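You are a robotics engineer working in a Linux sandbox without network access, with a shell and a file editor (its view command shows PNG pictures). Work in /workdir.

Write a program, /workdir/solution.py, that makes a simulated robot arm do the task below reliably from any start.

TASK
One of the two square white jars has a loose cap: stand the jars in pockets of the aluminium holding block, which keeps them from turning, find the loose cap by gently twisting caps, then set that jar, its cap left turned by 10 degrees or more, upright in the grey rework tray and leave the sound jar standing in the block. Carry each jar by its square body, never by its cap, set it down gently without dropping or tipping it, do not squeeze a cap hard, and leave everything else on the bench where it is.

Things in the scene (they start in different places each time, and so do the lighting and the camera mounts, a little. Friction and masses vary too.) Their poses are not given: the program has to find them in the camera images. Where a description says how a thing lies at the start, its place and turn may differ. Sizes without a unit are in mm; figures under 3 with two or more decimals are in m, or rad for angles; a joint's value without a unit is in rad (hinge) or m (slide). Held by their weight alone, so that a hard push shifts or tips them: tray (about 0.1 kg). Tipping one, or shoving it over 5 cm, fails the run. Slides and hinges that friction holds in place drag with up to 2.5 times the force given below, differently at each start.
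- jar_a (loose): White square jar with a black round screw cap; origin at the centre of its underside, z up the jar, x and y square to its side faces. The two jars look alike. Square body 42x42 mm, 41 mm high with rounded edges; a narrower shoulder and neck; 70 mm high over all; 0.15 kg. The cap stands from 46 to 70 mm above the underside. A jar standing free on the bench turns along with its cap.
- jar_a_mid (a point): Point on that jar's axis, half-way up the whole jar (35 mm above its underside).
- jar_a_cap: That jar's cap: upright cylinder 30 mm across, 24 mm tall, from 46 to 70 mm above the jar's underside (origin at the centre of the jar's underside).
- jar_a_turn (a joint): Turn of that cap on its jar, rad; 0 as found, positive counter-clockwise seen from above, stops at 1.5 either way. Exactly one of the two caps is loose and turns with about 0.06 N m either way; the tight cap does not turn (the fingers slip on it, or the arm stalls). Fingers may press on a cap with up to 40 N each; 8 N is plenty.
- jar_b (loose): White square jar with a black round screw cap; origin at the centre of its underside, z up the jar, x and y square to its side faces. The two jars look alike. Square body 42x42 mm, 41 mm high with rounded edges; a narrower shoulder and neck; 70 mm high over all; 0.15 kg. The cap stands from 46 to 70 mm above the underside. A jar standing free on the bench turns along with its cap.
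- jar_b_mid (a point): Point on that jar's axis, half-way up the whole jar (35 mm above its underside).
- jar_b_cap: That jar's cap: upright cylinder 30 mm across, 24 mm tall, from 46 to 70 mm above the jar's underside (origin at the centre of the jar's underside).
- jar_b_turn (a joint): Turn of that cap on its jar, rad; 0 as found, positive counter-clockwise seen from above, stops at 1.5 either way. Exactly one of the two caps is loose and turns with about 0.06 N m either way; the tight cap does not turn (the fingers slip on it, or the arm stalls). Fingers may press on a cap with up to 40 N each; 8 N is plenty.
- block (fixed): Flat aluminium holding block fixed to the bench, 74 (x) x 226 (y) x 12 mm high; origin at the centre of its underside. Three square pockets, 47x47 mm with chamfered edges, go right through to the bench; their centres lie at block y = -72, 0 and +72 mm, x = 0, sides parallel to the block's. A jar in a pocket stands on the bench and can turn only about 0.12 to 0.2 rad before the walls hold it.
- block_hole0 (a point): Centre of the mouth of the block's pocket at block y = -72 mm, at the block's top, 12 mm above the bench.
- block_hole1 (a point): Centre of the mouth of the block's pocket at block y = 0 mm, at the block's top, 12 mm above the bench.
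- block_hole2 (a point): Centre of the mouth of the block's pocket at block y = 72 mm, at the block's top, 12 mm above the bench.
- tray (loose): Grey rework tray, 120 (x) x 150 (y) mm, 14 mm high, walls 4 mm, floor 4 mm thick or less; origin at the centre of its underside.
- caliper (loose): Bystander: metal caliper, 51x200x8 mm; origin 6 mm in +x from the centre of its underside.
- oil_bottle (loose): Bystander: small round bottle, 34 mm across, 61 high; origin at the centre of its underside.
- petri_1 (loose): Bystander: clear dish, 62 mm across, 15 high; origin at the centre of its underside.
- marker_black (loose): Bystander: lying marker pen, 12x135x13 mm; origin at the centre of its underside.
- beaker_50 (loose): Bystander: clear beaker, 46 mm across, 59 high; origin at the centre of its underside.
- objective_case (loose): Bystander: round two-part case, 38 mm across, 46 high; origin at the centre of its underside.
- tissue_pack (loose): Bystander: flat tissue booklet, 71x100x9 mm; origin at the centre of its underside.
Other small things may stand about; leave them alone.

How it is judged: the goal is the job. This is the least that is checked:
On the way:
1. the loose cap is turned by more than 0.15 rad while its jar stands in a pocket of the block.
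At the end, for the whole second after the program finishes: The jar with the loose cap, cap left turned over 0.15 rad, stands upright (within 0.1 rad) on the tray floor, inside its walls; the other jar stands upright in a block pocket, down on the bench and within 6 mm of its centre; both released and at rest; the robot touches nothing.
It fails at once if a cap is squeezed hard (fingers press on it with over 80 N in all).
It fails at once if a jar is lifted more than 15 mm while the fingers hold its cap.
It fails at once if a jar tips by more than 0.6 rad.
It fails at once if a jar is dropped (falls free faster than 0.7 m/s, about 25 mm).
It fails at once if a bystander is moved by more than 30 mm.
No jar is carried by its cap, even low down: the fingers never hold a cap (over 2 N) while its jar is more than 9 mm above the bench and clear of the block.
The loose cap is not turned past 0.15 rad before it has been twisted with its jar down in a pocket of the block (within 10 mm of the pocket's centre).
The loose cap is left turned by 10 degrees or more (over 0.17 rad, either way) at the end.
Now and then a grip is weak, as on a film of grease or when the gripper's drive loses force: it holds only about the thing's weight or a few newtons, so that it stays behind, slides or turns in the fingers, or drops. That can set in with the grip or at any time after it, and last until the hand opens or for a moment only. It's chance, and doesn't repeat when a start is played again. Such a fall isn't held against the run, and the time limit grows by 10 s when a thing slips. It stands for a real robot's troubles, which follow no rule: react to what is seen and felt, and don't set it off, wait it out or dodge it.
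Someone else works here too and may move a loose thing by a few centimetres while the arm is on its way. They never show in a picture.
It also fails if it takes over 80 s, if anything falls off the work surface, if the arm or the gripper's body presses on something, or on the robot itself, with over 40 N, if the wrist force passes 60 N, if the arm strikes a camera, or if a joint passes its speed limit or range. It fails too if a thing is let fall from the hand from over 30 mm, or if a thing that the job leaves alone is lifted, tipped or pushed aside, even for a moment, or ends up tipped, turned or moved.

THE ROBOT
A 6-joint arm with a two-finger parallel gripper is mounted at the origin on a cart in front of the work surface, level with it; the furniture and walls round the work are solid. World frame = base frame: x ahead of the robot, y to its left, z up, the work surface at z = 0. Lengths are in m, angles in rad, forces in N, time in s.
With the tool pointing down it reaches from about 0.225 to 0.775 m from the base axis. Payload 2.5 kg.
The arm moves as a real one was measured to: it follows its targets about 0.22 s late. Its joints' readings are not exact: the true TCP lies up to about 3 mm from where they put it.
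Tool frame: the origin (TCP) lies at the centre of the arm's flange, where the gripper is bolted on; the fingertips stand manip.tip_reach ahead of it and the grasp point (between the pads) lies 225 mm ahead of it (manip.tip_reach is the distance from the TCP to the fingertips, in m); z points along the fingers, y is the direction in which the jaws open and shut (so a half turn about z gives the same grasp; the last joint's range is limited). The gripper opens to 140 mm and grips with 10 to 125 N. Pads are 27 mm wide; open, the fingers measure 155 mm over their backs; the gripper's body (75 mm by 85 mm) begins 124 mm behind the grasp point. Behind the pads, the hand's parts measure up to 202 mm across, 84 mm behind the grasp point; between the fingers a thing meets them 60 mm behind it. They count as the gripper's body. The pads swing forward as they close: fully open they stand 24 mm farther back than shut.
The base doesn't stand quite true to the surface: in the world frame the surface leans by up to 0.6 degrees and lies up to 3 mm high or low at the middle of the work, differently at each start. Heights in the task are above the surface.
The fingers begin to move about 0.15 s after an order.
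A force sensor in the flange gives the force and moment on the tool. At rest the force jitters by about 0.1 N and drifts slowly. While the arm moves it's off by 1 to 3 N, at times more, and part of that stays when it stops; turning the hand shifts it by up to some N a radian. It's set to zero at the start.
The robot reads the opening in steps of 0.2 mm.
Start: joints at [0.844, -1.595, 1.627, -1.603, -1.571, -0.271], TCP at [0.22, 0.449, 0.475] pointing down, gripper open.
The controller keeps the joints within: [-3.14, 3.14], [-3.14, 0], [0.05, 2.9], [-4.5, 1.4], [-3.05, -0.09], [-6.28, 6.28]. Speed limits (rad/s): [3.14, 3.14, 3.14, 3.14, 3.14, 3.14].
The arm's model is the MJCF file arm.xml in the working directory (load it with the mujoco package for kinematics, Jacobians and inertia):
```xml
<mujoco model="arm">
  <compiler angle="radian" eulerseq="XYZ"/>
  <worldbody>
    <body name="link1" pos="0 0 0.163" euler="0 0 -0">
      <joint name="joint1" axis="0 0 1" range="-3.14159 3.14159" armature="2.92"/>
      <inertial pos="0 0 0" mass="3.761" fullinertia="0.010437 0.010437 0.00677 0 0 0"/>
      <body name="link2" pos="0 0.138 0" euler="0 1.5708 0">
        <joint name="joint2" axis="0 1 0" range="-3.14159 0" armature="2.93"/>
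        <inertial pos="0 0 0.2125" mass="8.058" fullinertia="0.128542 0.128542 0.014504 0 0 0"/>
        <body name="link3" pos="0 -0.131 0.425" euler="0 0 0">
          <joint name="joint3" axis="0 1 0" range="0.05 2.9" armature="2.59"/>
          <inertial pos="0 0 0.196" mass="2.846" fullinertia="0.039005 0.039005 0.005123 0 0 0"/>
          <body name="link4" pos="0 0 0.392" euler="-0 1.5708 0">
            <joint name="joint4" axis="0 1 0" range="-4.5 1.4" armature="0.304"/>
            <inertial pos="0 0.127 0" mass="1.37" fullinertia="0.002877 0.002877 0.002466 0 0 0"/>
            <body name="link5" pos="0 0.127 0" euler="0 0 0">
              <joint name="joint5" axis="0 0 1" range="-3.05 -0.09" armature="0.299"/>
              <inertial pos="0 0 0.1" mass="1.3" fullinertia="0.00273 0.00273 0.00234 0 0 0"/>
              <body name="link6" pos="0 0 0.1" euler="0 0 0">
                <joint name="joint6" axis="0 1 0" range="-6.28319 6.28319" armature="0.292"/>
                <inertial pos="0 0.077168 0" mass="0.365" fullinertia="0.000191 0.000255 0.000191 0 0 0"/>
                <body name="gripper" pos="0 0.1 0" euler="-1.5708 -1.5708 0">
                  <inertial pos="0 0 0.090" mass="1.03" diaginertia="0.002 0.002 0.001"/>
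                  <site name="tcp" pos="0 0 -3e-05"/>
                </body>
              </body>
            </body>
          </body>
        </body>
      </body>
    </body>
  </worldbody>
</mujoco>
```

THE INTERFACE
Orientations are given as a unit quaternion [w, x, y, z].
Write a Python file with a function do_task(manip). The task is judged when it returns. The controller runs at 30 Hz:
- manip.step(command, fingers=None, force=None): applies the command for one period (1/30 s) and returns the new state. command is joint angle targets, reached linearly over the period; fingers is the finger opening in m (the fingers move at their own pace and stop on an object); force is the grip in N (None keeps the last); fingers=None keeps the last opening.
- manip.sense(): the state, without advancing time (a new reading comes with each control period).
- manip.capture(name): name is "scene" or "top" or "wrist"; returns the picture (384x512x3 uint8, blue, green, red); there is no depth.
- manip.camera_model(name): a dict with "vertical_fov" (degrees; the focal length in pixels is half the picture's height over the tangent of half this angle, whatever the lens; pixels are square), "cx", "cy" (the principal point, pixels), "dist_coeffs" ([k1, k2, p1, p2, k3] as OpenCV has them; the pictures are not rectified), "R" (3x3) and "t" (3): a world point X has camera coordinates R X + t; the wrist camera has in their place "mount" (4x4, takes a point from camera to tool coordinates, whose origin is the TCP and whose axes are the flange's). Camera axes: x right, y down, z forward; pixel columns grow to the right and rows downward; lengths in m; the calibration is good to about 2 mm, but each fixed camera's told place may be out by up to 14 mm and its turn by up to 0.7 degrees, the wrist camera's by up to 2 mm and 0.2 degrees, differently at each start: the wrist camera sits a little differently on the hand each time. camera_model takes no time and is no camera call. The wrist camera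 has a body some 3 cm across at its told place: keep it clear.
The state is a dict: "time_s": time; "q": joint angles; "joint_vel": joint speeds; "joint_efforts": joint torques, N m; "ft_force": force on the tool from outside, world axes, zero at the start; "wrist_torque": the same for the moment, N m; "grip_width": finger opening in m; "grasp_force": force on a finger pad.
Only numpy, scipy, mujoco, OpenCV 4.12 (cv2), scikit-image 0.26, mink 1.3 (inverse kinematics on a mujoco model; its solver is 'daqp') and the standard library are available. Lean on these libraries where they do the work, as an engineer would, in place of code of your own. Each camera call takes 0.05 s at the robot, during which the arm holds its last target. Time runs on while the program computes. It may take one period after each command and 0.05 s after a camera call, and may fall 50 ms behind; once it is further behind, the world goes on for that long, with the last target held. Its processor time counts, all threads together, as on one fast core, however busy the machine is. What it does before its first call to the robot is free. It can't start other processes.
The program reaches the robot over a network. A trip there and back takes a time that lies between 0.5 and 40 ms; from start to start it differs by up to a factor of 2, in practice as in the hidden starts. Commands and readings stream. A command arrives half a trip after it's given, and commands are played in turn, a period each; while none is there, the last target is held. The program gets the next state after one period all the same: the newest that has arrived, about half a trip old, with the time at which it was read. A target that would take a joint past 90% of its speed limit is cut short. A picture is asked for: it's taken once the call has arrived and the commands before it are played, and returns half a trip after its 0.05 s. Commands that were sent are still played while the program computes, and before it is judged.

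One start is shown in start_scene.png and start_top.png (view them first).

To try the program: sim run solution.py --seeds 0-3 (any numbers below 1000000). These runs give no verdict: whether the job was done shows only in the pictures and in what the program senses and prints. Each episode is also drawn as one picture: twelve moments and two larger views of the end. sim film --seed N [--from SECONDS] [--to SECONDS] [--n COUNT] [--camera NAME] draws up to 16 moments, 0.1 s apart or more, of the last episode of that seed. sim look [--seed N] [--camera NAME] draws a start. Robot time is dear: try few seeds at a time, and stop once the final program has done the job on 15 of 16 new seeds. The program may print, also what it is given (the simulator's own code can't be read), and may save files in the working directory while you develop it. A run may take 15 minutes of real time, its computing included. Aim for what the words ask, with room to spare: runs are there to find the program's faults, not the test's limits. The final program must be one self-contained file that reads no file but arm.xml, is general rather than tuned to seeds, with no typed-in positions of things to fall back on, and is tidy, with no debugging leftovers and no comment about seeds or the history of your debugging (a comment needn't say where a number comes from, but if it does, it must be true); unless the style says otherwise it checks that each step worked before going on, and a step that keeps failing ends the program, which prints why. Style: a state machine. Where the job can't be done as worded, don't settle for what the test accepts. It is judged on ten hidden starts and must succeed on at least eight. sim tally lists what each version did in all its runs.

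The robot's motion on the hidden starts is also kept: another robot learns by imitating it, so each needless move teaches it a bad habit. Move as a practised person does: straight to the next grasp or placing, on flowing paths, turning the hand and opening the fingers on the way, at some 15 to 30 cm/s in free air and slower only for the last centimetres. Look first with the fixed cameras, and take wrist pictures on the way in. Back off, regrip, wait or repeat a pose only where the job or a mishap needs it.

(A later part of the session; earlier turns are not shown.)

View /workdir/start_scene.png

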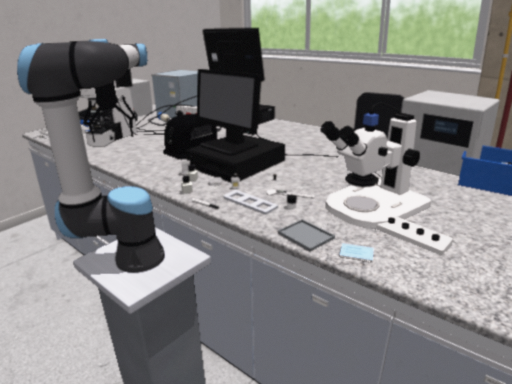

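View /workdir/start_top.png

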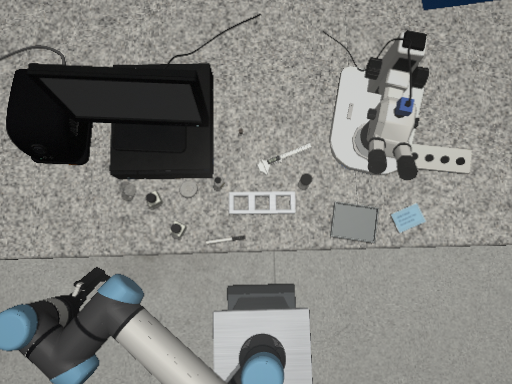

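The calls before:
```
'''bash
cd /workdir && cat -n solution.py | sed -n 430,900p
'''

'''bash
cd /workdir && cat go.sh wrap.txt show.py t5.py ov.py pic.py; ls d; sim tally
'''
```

```text
   430	        return np.mean([state[key] for state in list(self.history)[-samples:]], axis=0)
   431	
   432	    def force(self, samples):
   433	        return self.felt("ft_force", samples)
   434	
   435	    def halt(self):
   436	        """Drops all strokes and holds the hand where it is."""
   437	        self.goal, self.strokes = self.pose, []
   438	
   439	    def stroke(self, duration, delay=0.0, xy=None, z=None, yaw=None):
   440	        """Adds a stroke that takes the given parts of the goal to new values."""
   441	        goal = self.goal.copy()
   442	        for part, value in ((slice(0, 2), xy), (2, z), (3, yaw)):
   443	            if value is not None:
   444	                goal[part] = value
   445	        self.strokes.append((self.clock + delay, duration, goal - self.goal))
   446	        self.goal = goal
   447	
   448	    def aim(self, target):
   449	        """Bends the path over to a target's place and turn."""
   450	        needed = move_time(gap(target, self.goal), target[3] - self.goal[3])
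   451	        self.stroke(needed, xy=target[:2], yaw=target[3])
   452	
   453	    def rise(self, z):
   454	        """Starts up to a height; returns the delay after which the hand may set off sideways."""
   455	        if z <= self.goal[2]:
   456	            return 0.0
   457	        duration = move_time(z - self.goal[2])
   458	        self.stroke(duration, z=z)
   459	        return 0.55 * duration
   460	
   461	    def travel(self, target, delay):
   462	        """Sets off towards a target's place and turn; returns the time until it is commanded there."""
   463	        duration = move_time(gap(target, self.goal), target[3] - self.goal[3])
   464	        self.stroke(duration, delay, xy=target[:2])
   465	        self.stroke(0.85 * duration, delay, yaw=target[3])
   466	        return delay + duration
   467	
   468	    def fingers(self, opening, grip=None):
   469	        self.opening, self.grip = opening, grip
   470	
   471	    def step(self):
   472	        self.clock += PERIOD
   473	        self.strokes = [s for s in self.strokes if s[0] + s[1] > self.clock]
   474	        pose = self.goal.copy()
   475	        for start, duration, change in self.strokes:
   476	            done = max(0.0, (self.clock - start) / duration)
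   477	            pose -= change * (1 - done * done * (3 - 2 * done))
   478	        tool = np.eye(4)
   479	        tool[:3, :3] = rot(pose[3]) @ np.diag([1, -1, -1])
   480	        tool[:3, 3] = pose[:3] + [0, 0, self.manip.tip_reach]
   481	        self.task.set_target(mink.SE3.from_matrix(tool))
   482	        for _ in range(2):
   483	            self.commanded.integrate_inplace(mink.solve_ik(self.commanded, [self.task], 1.0, "daqp", 1e-9), 1.0)
   484	        self.state = self.manip.step(self.commanded.q, fingers=self.opening, force=self.grip)
   485	        self.history.append(self.state)
   486	
   487	    def run(self, until, patience=1.0):
   488	        """Steps until a condition holds; False if it still fails `patience` s after the last stroke."""
   489	        for _ in range(int((self.time_left + patience) / PERIOD)):
   490	            if until():
   491	                return True
   492	            self.step()
   493	        return bool(until())
   494	
   495	    def look(self):
   496	        """A wrist view, and the hand's pose when it was taken."""
   497	        image = self.manip.capture("wrist")
   498	        self.state = self.manip.sense()
   499	        tool = self.tool(self.state["q"] - self.state["joint_vel"] * PICTURE_AGE)
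   500	        model = self.manip.camera_model("wrist")
   501	        hand, camera = self.hand(tool), tool @ model["mount"]
   502	        camera[:3, 3] += rot(hand[3]) @ self.camera_shift
   503	        return View(image, model, camera), hand
   504	
   505	    def overview(self):
   506	        image = self.manip.capture("top")
   507	        model = self.manip.camera_model("top")
   508	        pose = np.eye(4)
   509	        pose[:3, :3], pose[:3, 3] = np.transpose(model["R"]), -np.transpose(model["R"]) @ model["t"]
   510	        return View(image, model, pose)
   511	
   512	
   513	# ---------------------------------------------------------------- the job
   514	
   515	@dataclass(eq=False)
   516	class Jar:
   517	    pose: np.ndarray
   518	    pocket: int                 # index of the pocket that is meant for it
   519	    delivered: bool = False     # it stands in its pocket or, once its cap is found loose, in the tray
   520	    cap: str = "untested"       # or "tight" or "loose"
   521	    twisted: float = 0.0        # how far the hand has turned with a firm hold on the cap
   522	
   523	
   524	class Job:
   525	    """State machine: each state is a method that checks its own work and returns the next state."""
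   526	
   527	    def __init__(self, manip):
   528	        self.arm = Arm(manip)
   529	        self.tries = Counter()
   530	        self.top = self.block = self.tray = None
   531	        self.block_measured = False
   532	        self.bench = 0.0        # height of the bench at the block: first seen, then felt
   533	        self.jars, self.jar = [], None
   534	        self.held = None        # the held jar's underside centre in the hand's frame
   535	        self.pinch = 0.0        # pad force on the held jar once it is lifted
   536	        self.unloaded = None    # upward force and torque read just before a cap is gripped
   537	
   538	    def run(self):
   539	        state = self.survey
   540	        while state:
   541	            state = state()
   542	
   543	    def retry(self, trouble, state):
   544	        """Goes to a state that mends the trouble, unless that trouble keeps coming back."""
   545	        self.tries[trouble] += 1
   546	        if self.tries[trouble] >= MAX_TRIES:
   547	            raise Failure(f"{trouble}, {MAX_TRIES} times")
   548	        print(f"{self.arm.state['time_s']:.1f} s: {trouble}")
   549	        return state
   550	
   551	    # What is known about the scene.
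   552	
   553	    def other_jars(self):
   554	        return [jar.pose for jar in self.jars if jar is not self.jar]
   555	
   556	    def pocket(self, jar):
   557	        """Pose of the bench at the centre of a jar's pocket."""
   558	        return np.r_[place(self.block, [0, POCKET_YS[jar.pocket], 0])[:2], self.bench, self.block[3]]
   559	
   560	    def pocket_yaw(self):
   561	        """Hand yaw that is square to the block, with the jaws across the row of pockets."""
   562	        return CAMERA_LEFT + wrap(self.block[3], np.pi / 2)
   563	
   564	    def destination(self):
   565	        if self.jar.cap == "loose":
   566	            return np.r_[place(self.tray, TRAY_SPOT)[:2], self.bench + TRAY_FLOOR, self.tray[3]]
   567	        return self.pocket(self.jar)
   568	
   569	    def hand_at_destination(self):
   570	        """Pose of the hand that stands the held jar at its destination."""
   571	        spot = self.destination()
   572	        yaw = CAMERA_LEFT + wrap(spot[3], np.pi / 2)
   573	        return np.r_[spot[:3] - rot(yaw) @ self.held, yaw]
   574	
   575	    def grip_yaw(self):
   576	        """Hand yaw square to the jar: the one nearest the placing yaw, unless things are in the way."""
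   577	        placing = self.pocket_yaw()
   578	        turn = wrap(self.jar.pose[3] - placing, np.pi / 2)
   579	
   580	        def cost(yaw):
   581	            fingers = place(np.r_[self.jar.pose[:3], yaw], [[0, 0.04, 0], [0, -0.04, 0]])
   582	            near = min(gap(finger, other) for finger in fingers for other in self.other_jars())
   583	            crowding = clutter(self.top, np.r_[self.jar.pose[:3], yaw]) + 20 * max(0, 0.06 - near)
   584	            return crowding + 0.15 * abs(yaw - placing)
   585	
   586	        return min(placing + turn, placing + turn - np.copysign(np.pi / 2, turn), key=cost)
   587	
   588	    def see_jar(self, radius):
   589	        """Updates the current jar's pose from a wrist picture; False if it is not seen."""
   590	        view, _ = self.arm.look()
   591	        guess = np.r_[self.jar.pose[:2], self.bench]
   592	        base = jar_from_wrist(view, guess, radius, self.other_jars(), lowest=self.bench - 0.005)
   593	        if base is not None:
   594	            self.jar.pose = np.r_[base, body_yaw(view, base)]
   595	        return base is not None
   596	
   597	    def see_held(self, view, hand):
   598	        """Updates where the jar sits in the hand; False if it is not there."""
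   599	        base = jar_from_wrist(view, place(hand, self.held), 0.015)
   600	        if base is not None:
   601	            self.held = (base - hand[:3]) @ rot(hand[3])
   602	        return base is not None
   603	
   604	    def see_destination(self, view, hand):
   605	        """Updates the pose of the tray or the block from a wrist picture; False if it is not seen."""
   606	        view.hide_hand(hand)
   607	        if self.jar.cap == "loose":
   608	            pose, score = face_from_wrist(view, tray_face, self.tray, 0.06, 0.2)
   609	            if score > 0.25 and gap(pose, self.tray) > 0.007:
   610	                self.tray = pose
   611	            return score > 0.25
   612	        pose = self.block
   613	        if not self.block_measured:
   614	            pose, _ = face_from_wrist(view, block_face, pose, 0.045, 0.07)
   615	        pose = fit_block(view, pose)
   616	        if pose is None:
   617	            return False
   618	        if not self.block_measured:
   619	            # The block is fixed, so its shift is the top camera's error, which the other things share.
   620	            for rough in [self.tray] + self.other_jars():
   621	                rough[:3] += pose[:3] - self.block[:3]
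   622	            self.bench = pose[2] - BLOCK_TOP + SEEN_TO_FELT
   623	        self.block, self.block_measured = pose, True
   624	        return True
   625	
   626	    def delivered(self):
   627	        """Notes and tells whether the current jar was last seen standing at its destination."""
   628	        jar, spot = self.jar, self.destination()
   629	        if jar.cap == "loose":
   630	            inside = tray_face(*((jar.pose[:3] - self.tray[:3]) @ rot(self.tray[3]))[:2]) < -JAR_WIDTH / 2
   631	            jar.delivered = inside and jar.pose[2] < spot[2] + 0.008
   632	        else:
   633	            jar.delivered = self.block_measured and gap(jar.pose, spot) < 0.005 and jar.pose[2] < spot[2] + 0.006
   634	        return jar.delivered
   635	
   636	    def steer(self):
   637	        """Aims the hand at the jar; True if it was so nearly on course that it may go on down."""
   638	        arm, jar = self.arm, self.jar
   639	        turn = wrap(jar.pose[3] - arm.goal[3], np.pi / 2)
   640	        on_course = gap(jar.pose, arm.goal) < 0.007 and abs(turn) < 0.25
   641	        if on_course or arm.goal[2] > jar.pose[2] + HOVER_Z - 0.012:
   642	            arm.aim(np.r_[jar.pose[:3], arm.goal[3] + turn])
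   643	        return on_course
   644	
   645	    def holds(self, width):
   646	        return abs(self.arm.width - width) < 0.003
   647	
   648	    def carry_until(self, condition):
   649	        """Moves on with the jar, and grips harder if it is felt to slide; False if it has fallen."""
   650	        arm = self.arm
   651	
   652	        def over():
   653	            if arm.state["grasp_force"] < self.pinch - 0.5:
   654	                arm.fingers(SHUT_ON_BODY, FIRM_FORCE)
   655	            return condition() or not self.holds(JAR_WIDTH)
   656	
   657	        arm.run(over)
   658	        return self.holds(JAR_WIDTH)
   659	
   660	    def close_on(self, width, opening, force):
   661	        """Closes the fingers; True if they come to rest pressing on a thing of this width."""
   662	        self.arm.fingers(opening, force)
   663	        return self.arm.run(lambda: self.holds(width) and self.arm.state["grasp_force"] > 0.6 * force, 0.9)
   664	
   665	    def open_fingers(self, clear):
   666	        self.arm.fingers(OPEN)
   667	        if not self.arm.run(lambda: self.arm.width > clear):
   668	            raise Failure("the fingers do not open")
   669	
   670	    def lower_fingers(self, z, delay=0.0):
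   671	        """Lowers the open hand round a jar; False if it bumps into something."""
   672	        arm = self.arm
   673	        arm.stroke(0.3 + abs(arm.goal[2] - z) / 0.2, delay, z=z)
   674	
   675	        def bumped():
   676	            return np.linalg.norm(arm.force(1)) > BUMP_FORCE
   677	
   678	        arm.run(lambda: bumped() or np.all(np.abs(arm.pose - arm.goal) < [0.002, 0.002, 0.009, 0.08]))
   679	        if bumped():
   680	            arm.halt()
   681	        return not bumped()
   682	
   683	    def until_borne(self):
   684	        """Follows the strokes down until the jar's weight is borne, and stops there."""
   685	        arm = self.arm
   686	        rest = arm.force(12)[2]
   687	
   688	        def borne():
   689	            return arm.force(1)[2] - rest > 2 * TOUCH_FORCE or arm.force(4)[2] - rest > TOUCH_FORCE
   690	
   691	        arm.run(lambda: borne() or not self.holds(JAR_WIDTH), 0.3)
   692	        arm.halt()
   693	
   694	    # The states.
   695	
   696	    def survey(self):
   697	        """Finds the jars, the block and the tray with the top camera."""
   698	        self.top = self.arm.overview()
   699	        poses = jars_from_above(self.top)[:2]
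   700	        self.block, block_score = face_from_above(self.top, block_face, BLOCK_TOP, 0.003)
   701	        self.tray, tray_score = face_from_above(self.top, tray_face, TRAY_FLOOR, 0.005)
   702	        if len(poses) < 2 or block_score < 0.17 or tray_score < 0.4:
   703	            return self.retry("the jars, the block and the tray are not all in sight", self.survey)
   704	        poses.sort(key=lambda pose: gap(pose, self.arm.pose))
   705	        far = max((0, 2), key=lambda i: gap(place(self.block, [0, POCKET_YS[i], 0]), poses[1]))
   706	        self.jars = [Jar(poses[0], far), Jar(poses[1], 1)]
   707	        return self.choose
   708	
   709	    def choose(self):
   710	        """Both jars into the block, then the caps, the nearest first, until one turns."""
   711	        waiting = [jar for jar in self.jars if not jar.delivered]
   712	        untested = [jar for jar in self.jars if jar.cap == "untested"]
   713	        if waiting:
   714	            self.jar = waiting[0]
   715	            return self.approach
   716	        if self.jar.cap == "loose":
   717	            return self.withdraw
   718	        if not untested:
   719	            for jar in self.jars:
   720	                jar.cap = "untested"
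   721	            return self.retry("neither cap turns", self.choose)
   722	        self.jar = min(untested, key=lambda jar: gap(jar.pose, self.arm.pose))
   723	        return self.grip_cap
   724	
   725	    def approach(self):
   726	        """Brings the open hand over the jar, steering by wrist pictures."""
   727	        arm, jar = self.arm, self.jar
   728	        delay = arm.rise(jar.pose[2] + (TRAVEL_Z if gap(jar.pose, arm.goal) > 0.06 else HOVER_Z))
   729	        arrival = arm.travel(np.r_[jar.pose[:3], self.grip_yaw()], delay)
   730	        sinking = 0.5 + abs(arm.goal[2] - jar.pose[2] - HOVER_Z) / 0.17
   731	        arm.stroke(sinking, max(0, arrival + 0.2 - sinking), z=jar.pose[2] + HOVER_Z)
   732	        arm.run(lambda: gap(arm.pose, arm.goal) < 0.06 and arm.pose[2] > jar.pose[2] + HOVER_Z - 0.015)
   733	        if self.see_jar(0.08):
   734	            self.steer()
   735	        arm.fingers(OPEN)
   736	        for _ in range(3):
   737	            arm.run(lambda: arm.time_left < 0.15 and gap(arm.pose, arm.goal) < 0.015)
   738	            if not self.see_jar(0.08):
   739	                break
   740	            if self.steer():
   741	                return self.grip_body
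   742	        return self.retry("the jar is not where it was seen", self.search)
   743	
   744	    def search(self):
   745	        """Looks for a mislaid jar from higher up, and then from further back."""
   746	        arm = self.arm
   747	        arm.fingers(0.14)
   748	        if arm.goal[2] < SEARCH_Z - 0.01:
   749	            arm.rise(SEARCH_Z)
   750	        else:
   751	            arm.aim(arm.goal * [0.87, 0.87, 1, 1])
   752	        arm.run(lambda: np.linalg.norm(arm.pose[:3] - arm.goal[:3]) < 0.01)
   753	        if self.see_jar(0.2):
   754	            return self.choose if self.delivered() else self.approach
   755	        return self.retry("no upright jar is in sight", self.search)
   756	
   757	    def grip_body(self):
   758	        """Lowers the fingers past the cap and grips the square body."""
   759	        arm, jar = self.arm, self.jar
   760	        if not self.lower_fingers(jar.pose[2] + BODY_GRIP_Z):
   761	            return self.retry("the fingers bumped into something", self.approach)
   762	        if not self.close_on(JAR_WIDTH, SHUT_ON_BODY, BODY_FORCE):
   763	            return self.retry("the grip on the body failed", self.recover)
   764	        self.held = (jar.pose[:3] - arm.pose[:3]) @ rot(arm.pose[3]) * [1, 0, 1]
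   765	        return self.carry
   766	
   767	    def carry(self):
   768	        """Lifts the jar, sees that it comes along, and takes it over its destination."""
   769	        arm = self.arm
   770	        start, gripped = arm.pose, self.held
   771	        arm.travel(self.hand_at_destination(), arm.rise(start[2] + CARRY_Z))
   772	
   773	        def weak():
   774	            return arm.state["grasp_force"] < 0.8 * BODY_FORCE
   775	
   776	        arm.run(lambda: arm.pose[2] > start[2] + 0.008 or (arm.pose[2] > start[2] + 0.002 and weak()))
   777	        if not weak():
   778	            self.see_held(*arm.look())
   779	        if weak() or self.held[2] < gripped[2] - 0.005:
   780	            arm.halt()
   781	            arm.aim(start)
   782	            return self.retry("the jar slipped as it was lifted", self.put_back)
   783	        self.pinch = arm.state["grasp_force"]
   784	        # The jaws centre the jar, so any offset seen along them is the camera's own.
   785	        arm.camera_shift[1] -= self.held[1]
   786	        self.held[1] = 0.0
   787	        for near in (0.05, 0.02, 0.005):
   788	            if not self.carry_until(lambda: gap(arm.pose, arm.goal) < near):
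   789	                return self.retry("the jar fell", self.recover)
   790	            view, hand = arm.look()
   791	            self.see_held(view, hand)
   792	            if self.see_destination(view, hand):
   793	                arm.aim(self.hand_at_destination())
   794	                return self.set_down
   795	        raise Failure("the place for the jar is not in sight")
   796	
   797	    def set_down(self):
   798	        """Lowers the jar into its pocket or the tray, with a last look on the way."""
   799	        arm = self.arm
   800	        self.carry_until(lambda: arm.time_left < 0.3)
   801	        for _ in range(3):
   802	            above = self.hand_at_destination()[2] + 0.022
   803	            arm.stroke(move_time(2 * (above - arm.goal[2])) - 0.15, z=above)
   804	            if not self.carry_until(lambda: arm.time_left < 0.2):
   805	                return self.retry("the jar fell", self.recover)
   806	            view, hand = arm.look()
   807	            self.see_held(view, hand)
   808	            self.see_destination(view, hand)
   809	            target = self.hand_at_destination()
   810	            on_course = gap(target, arm.goal) < (0.012 if self.jar.cap == "loose" else 0.003)
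   811	            arm.aim(target)
   812	            if on_course:
   813	                break
   814	        self.carry_until(lambda: arm.time_left < 0.25)
   815	        # A jar gripped harder would not give way in the fingers if it met a rim, so it sinks more slowly.
   816	        arm.stroke(0.55 if arm.grip == BODY_FORCE else 1.1, z=target[2] + 0.004)
   817	        arm.stroke(2.2, max(0, arm.time_left - 0.55), z=target[2] - 0.007)
   818	        self.pinch = 0.0
   819	        self.until_borne()
   820	        if not self.holds(JAR_WIDTH):
   821	            return self.retry("the jar fell", self.recover)
   822	        early = arm.pose[2] - target[2]
   823	        if abs(early) < 0.004:
   824	            self.bench += early
   825	        elif early > 0:
   826	            self.see_held(*arm.look())
   827	            if arm.pose[2] > self.hand_at_destination()[2] + 0.007:
   828	                arm.rise(self.hand_at_destination()[2] + 0.022)
   829	                return self.retry("the jar caught on an edge", self.set_down)
   830	        return self.release
   831	
   832	    def release(self):
   833	        """Lets go, and sees that the jar stands where it should."""
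   834	        self.jar.pose = self.destination()
   835	        self.open_fingers(JAR_WIDTH + 0.004)
   836	        if self.see_jar(0.03) and self.delivered():
   837	            self.tries.clear()
   838	            return self.choose
   839	        return self.retry("the jar does not stand in its place", self.recover)
   840	
   841	    def put_back(self):
   842	        """Stands a slipping jar back where it came from."""
   843	        arm, jar = self.arm, self.jar
   844	        arm.stroke(0.4, z=jar.pose[2] - self.held[2])
   845	        arm.run(lambda: arm.time_left < 0.1 or not self.holds(JAR_WIDTH))
   846	        self.until_borne()
   847	        return self.recover
   848	
   849	    def recover(self):
   850	        """Finds a jar that is out of the hand, and takes the job up from where it stands."""
   851	        arm, jar = self.arm, self.jar
   852	        arm.halt()
   853	        jar.pose = np.r_[arm.pose[:2], jar.pose[2], arm.pose[3]]
   854	        self.open_fingers(OPEN - 0.005)
   855	        if not self.see_jar(0.1):
   856	            return self.search
   857	        if self.delivered():
   858	            return self.choose
   859	        return self.grip_body if self.steer() else self.approach
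   860	
   861	    def grip_cap(self):
   862	        """Takes the cap of a jar that stands in its pocket."""
   863	        arm, jar = self.arm, self.jar
   864	        target = np.r_[jar.pose[:2], self.pocket(jar)[2] + CAP_GRIP_Z, self.pocket_yaw()]
   865	        delay = 0.0
   866	        if gap(target, arm.goal) > 0.01:
   867	            delay = arm.travel(target, arm.rise(self.pocket(jar)[2] + HOVER_Z - 0.01)) - 0.25
   868	        else:
   869	            arm.aim(target)
   870	        if not self.lower_fingers(target[2], delay):
   871	            raise Failure("the fingers bumped into something on the way to a cap")
   872	        self.unloaded = arm.force(6)[2], arm.felt("wrist_torque", 4)[2]
   873	        if not self.close_on(2 * CAP_RADIUS, SHUT_ON_CAP, CAP_FORCE):
   874	            self.open_fingers(JAR_WIDTH)
   875	            return self.retry("the grip on the cap failed", self.grip_cap)
   876	        return self.twist
   877	
   878	    def twist(self):
   879	        """Twists the cap anticlockwise, and stops at once if it resists.
   880	
   881	        Fingers that slide round a cap also meet little torque. They cannot keep up a light downward
   882	        press, though, so only the turning done under that press counts.
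   883	        """
   884	        arm, jar = self.arm, self.jar
   885	        start = before = arm.pose
   886	        free_force, free_torque = self.unloaded
   887	        arm.stroke(0.15, z=start[2] - 0.0004)
   888	        arm.stroke(1.6, yaw=start[3] + TWIST)
   889	        for _ in range(round(2.5 / PERIOD)):
   890	            arm.step()
   891	            now, press = arm.pose, arm.force(2)[2] - free_force
   892	            arm.stroke(PERIOD, z=max(start[2] - 0.003, arm.goal[2] - 5e-6 * (CAP_PRESS - press)))
   893	            if press > CAP_PRESS / 2:
   894	                jar.twisted += now[3] - before[3]
   895	            before = now
   896	            turn = now[3] - start[3]
   897	            if free_torque - arm.state["wrist_torque"][2] > TIGHT_TORQUE + TORQUE_DRIFT * turn:
   898	                arm.halt()
   899	                jar.cap = "tight"
   900	                break
```

```text
#!/bin/bash
cat solution.py wrap.txt > dev.py
sim run dev.py --seeds "$@" > d/out.txt; awk '/^seed [0-9]+: /{s=$2; sub(":","",s)} /KEY/{system("mv d/r"$2".pkl d/seed"s".pkl"); next} !/printed:/{print}' d/out.txt

# ---- development recorder
import pickle as _pk, time as _tm
_do=do_task
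class _Rec:
    def __init__(s,m): s.m=m; s.tip_reach=m.tip_reach; s.log=[]; s.pics=[]; s.ev=[]; s.name=''
    def step(s,c,fingers=None,force=None):
        st=s.m.step(c,fingers=fingers,force=force); s.log.append(dict(st,cmd=np.array(c),f=fingers,name=s.name)); return st
    def sense(s): return s.m.sense()
    def camera_model(s,n): return s.m.camera_model(n)
    def capture(s,n):
        im=s.m.capture(n); s.pics.append(dict(n=n,im=im,a=s.m.sense(),name=s.name)); return im
def _run(self):
    state=self.survey; r=self.arm.manip
    while state:
        r.name=state.__name__; r.ev.append((self.arm.state['time_s'],r.name,'')); state=state()
Job.run=_run
def _w(name,show):
    f=getattr(Job,name)
    def g(self,*a):
        o=f(self,*a); self.arm.manip.ev.append((self.arm.state['time_s'],'   '+name,f'{o} {show(self)}')); return o
    g.__name__=name; setattr(Job,name,g)
np.set_printoptions(suppress=True)
_mm=lambda p:(np.array(p)*[1e3,1e3,1e3,57.3][:len(p)]).round(1)
_w('see_jar',lambda s:f'{_mm(s.jar.pose)} hand {_mm(s.arm.pose)} goal {_mm(s.arm.goal)}')
_w('see_held',lambda s:_mm(s.held))
_w('see_destination',lambda s:f'{_mm(s.tray if s.jar.cap=="loose" else s.block)} hand {_mm(s.arm.pose)}')
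_w('until_borne',lambda s:f'>>{s.arm.pose[2]-s.hand_at_destination()[2]} {s.arm.force(1).round(1)}')
_w('survey',lambda s:f'{[_mm(j.pose) for j in s.jars]} {_mm(s.block)} {_mm(s.tray)}')
def do_task(m):
    r=_Rec(m)
    try: _do(r)
    finally:
        key=int(r.pics[0]['im'].astype(np.int64).sum())
        _pk.dump(dict(log=r.log,pics=r.pics,ev=r.ev,cam=m.camera_model('wrist'),top=m.camera_model('top')),open(f'd/r{key}.pkl','wb')); print('KEY',key)
_w('twist',lambda s:f'>>{s.jar.cap} twisted {s.jar.twisted:.2f}')
_mf=match_face
def match_face(*a):
    o=_mf(*a); _S.append(round(float(o[1]),2)); return o
_S=[]
_w('withdraw',lambda s:print('scores',_S,'twisted',[round(float(j.twisted),2) for j in s.jars],'touch',[round(float(e[2].split('>>')[1].split()[0])*1e3,1) for e in s.arm.manip.ev if 'borne' in e[1]]))
import sys,pickle,numpy as np,cv2
from base import fk
d=pickle.load(open(f'd/seed{sys.argv[1]}.pkl','rb'))
if len(sys.argv)==2:
    for e in d['ev']: print('%.2f'%e[0],e[1],e[2][:260].split('>>')[-1])
    ims=[]
    for p in d['pics']:
        im=p['im'].copy(); cv2.putText(im,'%.1f %s'%(p['a']['time_s'],p['name']),(5,25),0,.8,(0,0,255),2); ims.append(cv2.resize(im,(384,288),interpolation=cv2.INTER_AREA))
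    ims+=[ims[0]*0]*(-len(ims)%5)
    cv2.imwrite('d/s.png',np.vstack([np.hstack(ims[i:i+5]) for i in range(0,len(ims),5)]))
else:
    np.set_printoptions(suppress=True,linewidth=200)
    def P(q):
        T=fk(q); return np.r_[(T[:3,3]+T[:3,2]*.2439)*1e3,np.degrees(np.arctan2(T[1,0],T[0,0]))].round(1)
    for l in d['log'][::int(sys.argv[4]) if len(sys.argv)>4 else 1]:
        if float(sys.argv[2])<=l['time_s']<=float(sys.argv[3]): print('%.2f'%l['time_s'],l['name'],P(l['cmd'])[2:],P(l['q']),l['ft_force'].round(1),'%.3f w%.1f g%.1f'%(l['wrist_torque'][2],l['grip_width']*1e3,l['grasp_force']))
import solution as N, pickle,sys,time,numpy as np
from base import fk
np.set_printoptions(suppress=True,linewidth=200)
def load(s):
    d=pickle.load(open(f'd/seed{s}.pkl','rb')); cam=d['cam']; out=[]
    for p in d['pics'][1:]:
        T=fk(p['a']['q']-p['a']['joint_vel']*.05); out.append((p,N.View(p['im'],cam,T@cam['mount']),T[:3,3]+T[:3,2]*.2439))
    return d,out
if __name__=='__main__':
  d,o=load(10)
  p,v,tip=min(o,key=lambda x:abs(x[0]['a']['time_s']-20.5)); g=tip-[0,0,.02]
  for sp in N.dark_spots(v,N.grid(g,(.035,.035),g[2]+.068,.002)): print((sp-g).round(4),N.fit_cap(v,sp))
  for gam in (1,1.5,2.2):
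    R=[]
    for s in (3,4,6,7,8,9,10,11,12):
      d,o=load(s); L=d['log']; r=[]
      for i,(p,v,tip) in enumerate(o[:-1]):
        if p['name']=='approach' and o[i+1][0]['name']=='carry':
            p2,v2,tip2=o[i+1]
            for w in (v,v2): w.grey=(255*(w.grey/255)**gam).astype(np.float32)
            l=[l for l in L if l['name']=='carry' and l['time_s']>p['a']['time_s']][0]; zg=fk(l['q'])[2,3]-.2439
            b=N.jar_from_wrist(v,np.r_[tip[:2],0],.08); h=N.jar_from_wrist(v2,tip2-[0,0,.02],.015)
            r.append(np.nan if b is None or h is None else (b[2]-(zg+h[2]-tip2[2]))*1e3)
      R+=r
    print(gam,np.round(R,1),np.nanmean(R),np.nanstd(R))
from t5 import *
import cv2,re
num=lambda t,k=0:np.array([float(x) for x in re.findall(r'\[([^]]*)\]',t)[k].split()])
ims=[]
for a in sys.argv[1:]:
    s,t=a.split(':'); t=float(t); d,o=load(s); p,v,tip=min(o,key=lambda x:abs(x[0]['a']['time_s']-t)); T=fk(p['a']['q']); yaw=np.arctan2(T[1,0],T[0,0])
    B=num([e for e in d['ev'] if 'see_dest' in e[1] and e[0]<=t+.1][-1][2])/[1e3,1e3,1e3,57.3]
    w=N.View(p['im'],d['cam'],T@d['cam']['mount']); w.hide_hand(np.r_[tip,yaw]); B2=N.fit_block(w,B); v=N.View(p['im'],d['cam'],T@d['cam']['mount'])
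    b=N.jar_from_wrist(v,tip-[0,0,.02],.02); print(a,B*1e3,B2*1e3,b)
    k=4; im=cv2.resize((255*(p['im'][90:310,175:305]/255.)**.6).astype(np.uint8),None,fx=k,fy=k,interpolation=cv2.INTER_CUBIC)
    def dots(P,c):
        for u,w_ in zip(*v.project(P)): cv2.circle(im,(int((u-175+.5)*k),int((w_-90+.5)*k)),1,c,-1)
    dots(N.place(B2,N.BLOCK_OUTLINE[0]),(0,0,255))
    if b is not None:
        for z,c in((.002,(255,0,0)),(.039,(0,255,0))):
            dots(N.place(np.r_[b,yaw],[[.021,y,z] for y in np.linspace(-.018,.018,15)]),c)
        for z in (.048,.068): dots(b+[[.015*np.cos(x),.015*np.sin(x),z] for x in np.arange(0,6.3,.2)],(0,255,255))
    ims.append(im)
cv2.imwrite('d/s.png',np.hstack(ims))
import sys,pickle,numpy as np,cv2
ims=[]
for a in sys.argv[1:]:
    s,t=a.split(':'); d=pickle.load(open(f'd/seed{s}.pkl','rb')); p=min(d['pics'],key=lambda p:abs(p['a']['time_s']-float(t)))
    ims.append(cv2.resize((255*(p['im'][130:350,130:350]/255.)**.6).astype(np.uint8),None,fx=2.4,fy=2.4,interpolation=cv2.INTER_CUBIC))
ims+=[ims[0]*0]*(-len(ims)%3)
cv2.imwrite('d/s.png',np.vstack([np.hstack(ims[i:i+3]) for i in range(0,len(ims),3)]))
m0.png
m1.png
out.txt
p0_91638.pkl
p1_42536.pkl
s.png
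s1.pkl
s2.png
seed1.pkl
seed10.pkl
seed100.pkl
seed101.pkl
seed102.pkl
seed103.pkl
seed104.pkl
seed105.pkl
seed106.pkl
seed107.pkl
seed108.pkl
seed109.pkl
seed11.pkl
seed110.pkl
seed111.pkl
seed112.pkl
seed113.pkl
seed114.pkl
seed115.pkl
seed116.pkl
seed117.pkl
seed118.pkl
seed119.pkl
seed12.pkl
seed120.pkl
seed121.pkl
seed2.pkl
seed2000.pkl
seed2001.pkl
seed3.pkl
seed4.pkl
seed5.pkl
seed6.pkl
seed7.pkl
seed8.pkl
seed9.pkl
version 1, probe.py: 2 runs, on seeds 0-1; peak wrist force 0 N, highest fall 0 mm, largest shift of a thing to be left alone 0 mm
version 2, s1.py: 1 runs, on seeds 1; peak wrist force 1 N, highest fall 0 mm, largest shift of a thing to be left alone 0 mm
version 3, dev.py: 1 runs, on seeds 1; peak wrist force 39 N, highest fall 0 mm, largest shift of a thing to be left alone 0 mm
version 4, dev.py: 2 runs, on seeds 1-2; peak wrist force 17 N, highest fall 0 mm, largest shift of a thing to be left alone 0 mm
version 5, dev.py: 4 runs, on seeds 3-6; peak wrist force 18 N, highest fall 0 mm, largest shift of a thing to be left alone 0 mm
version 6, dev.py: 6 runs, on seeds 7-12; peak wrist force 21 N, highest fall 0 mm, largest shift of a thing to be left alone 0 mm
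version 7, dev.py: 8 runs, on seeds 100-107; peak wrist force 23 N, highest fall 0 mm, largest shift of a thing to be left alone 0 mm
version 8, dev.py: 8 runs, on seeds 100,108-114; peak wrist force 49 N, highest fall 0 mm, largest shift of a thing to be left alone 0 mm
version 9, dev.py: 8 runs, on seeds 109,115-121; peak wrist force 19 N, highest fall 0 mm, largest shift of a thing to be left alone 0 mm
version 10, dev.py: 3 runs, on seeds 117-119; peak wrist force 25 N, highest fall 812 mm, largest shift of a thing to be left alone 952 mm
version 11, solution.py as it stands: 8 runs, on seeds 2000-2007; peak wrist force 43 N, highest fall 2 mm, largest shift of a thing to be left alone 0 mm
version 12, dev.py: 2 runs, on seeds 2000-2001; peak wrist force 20 N, highest fall 4 mm, largest shift of a thing to be left alone 0 mm
```

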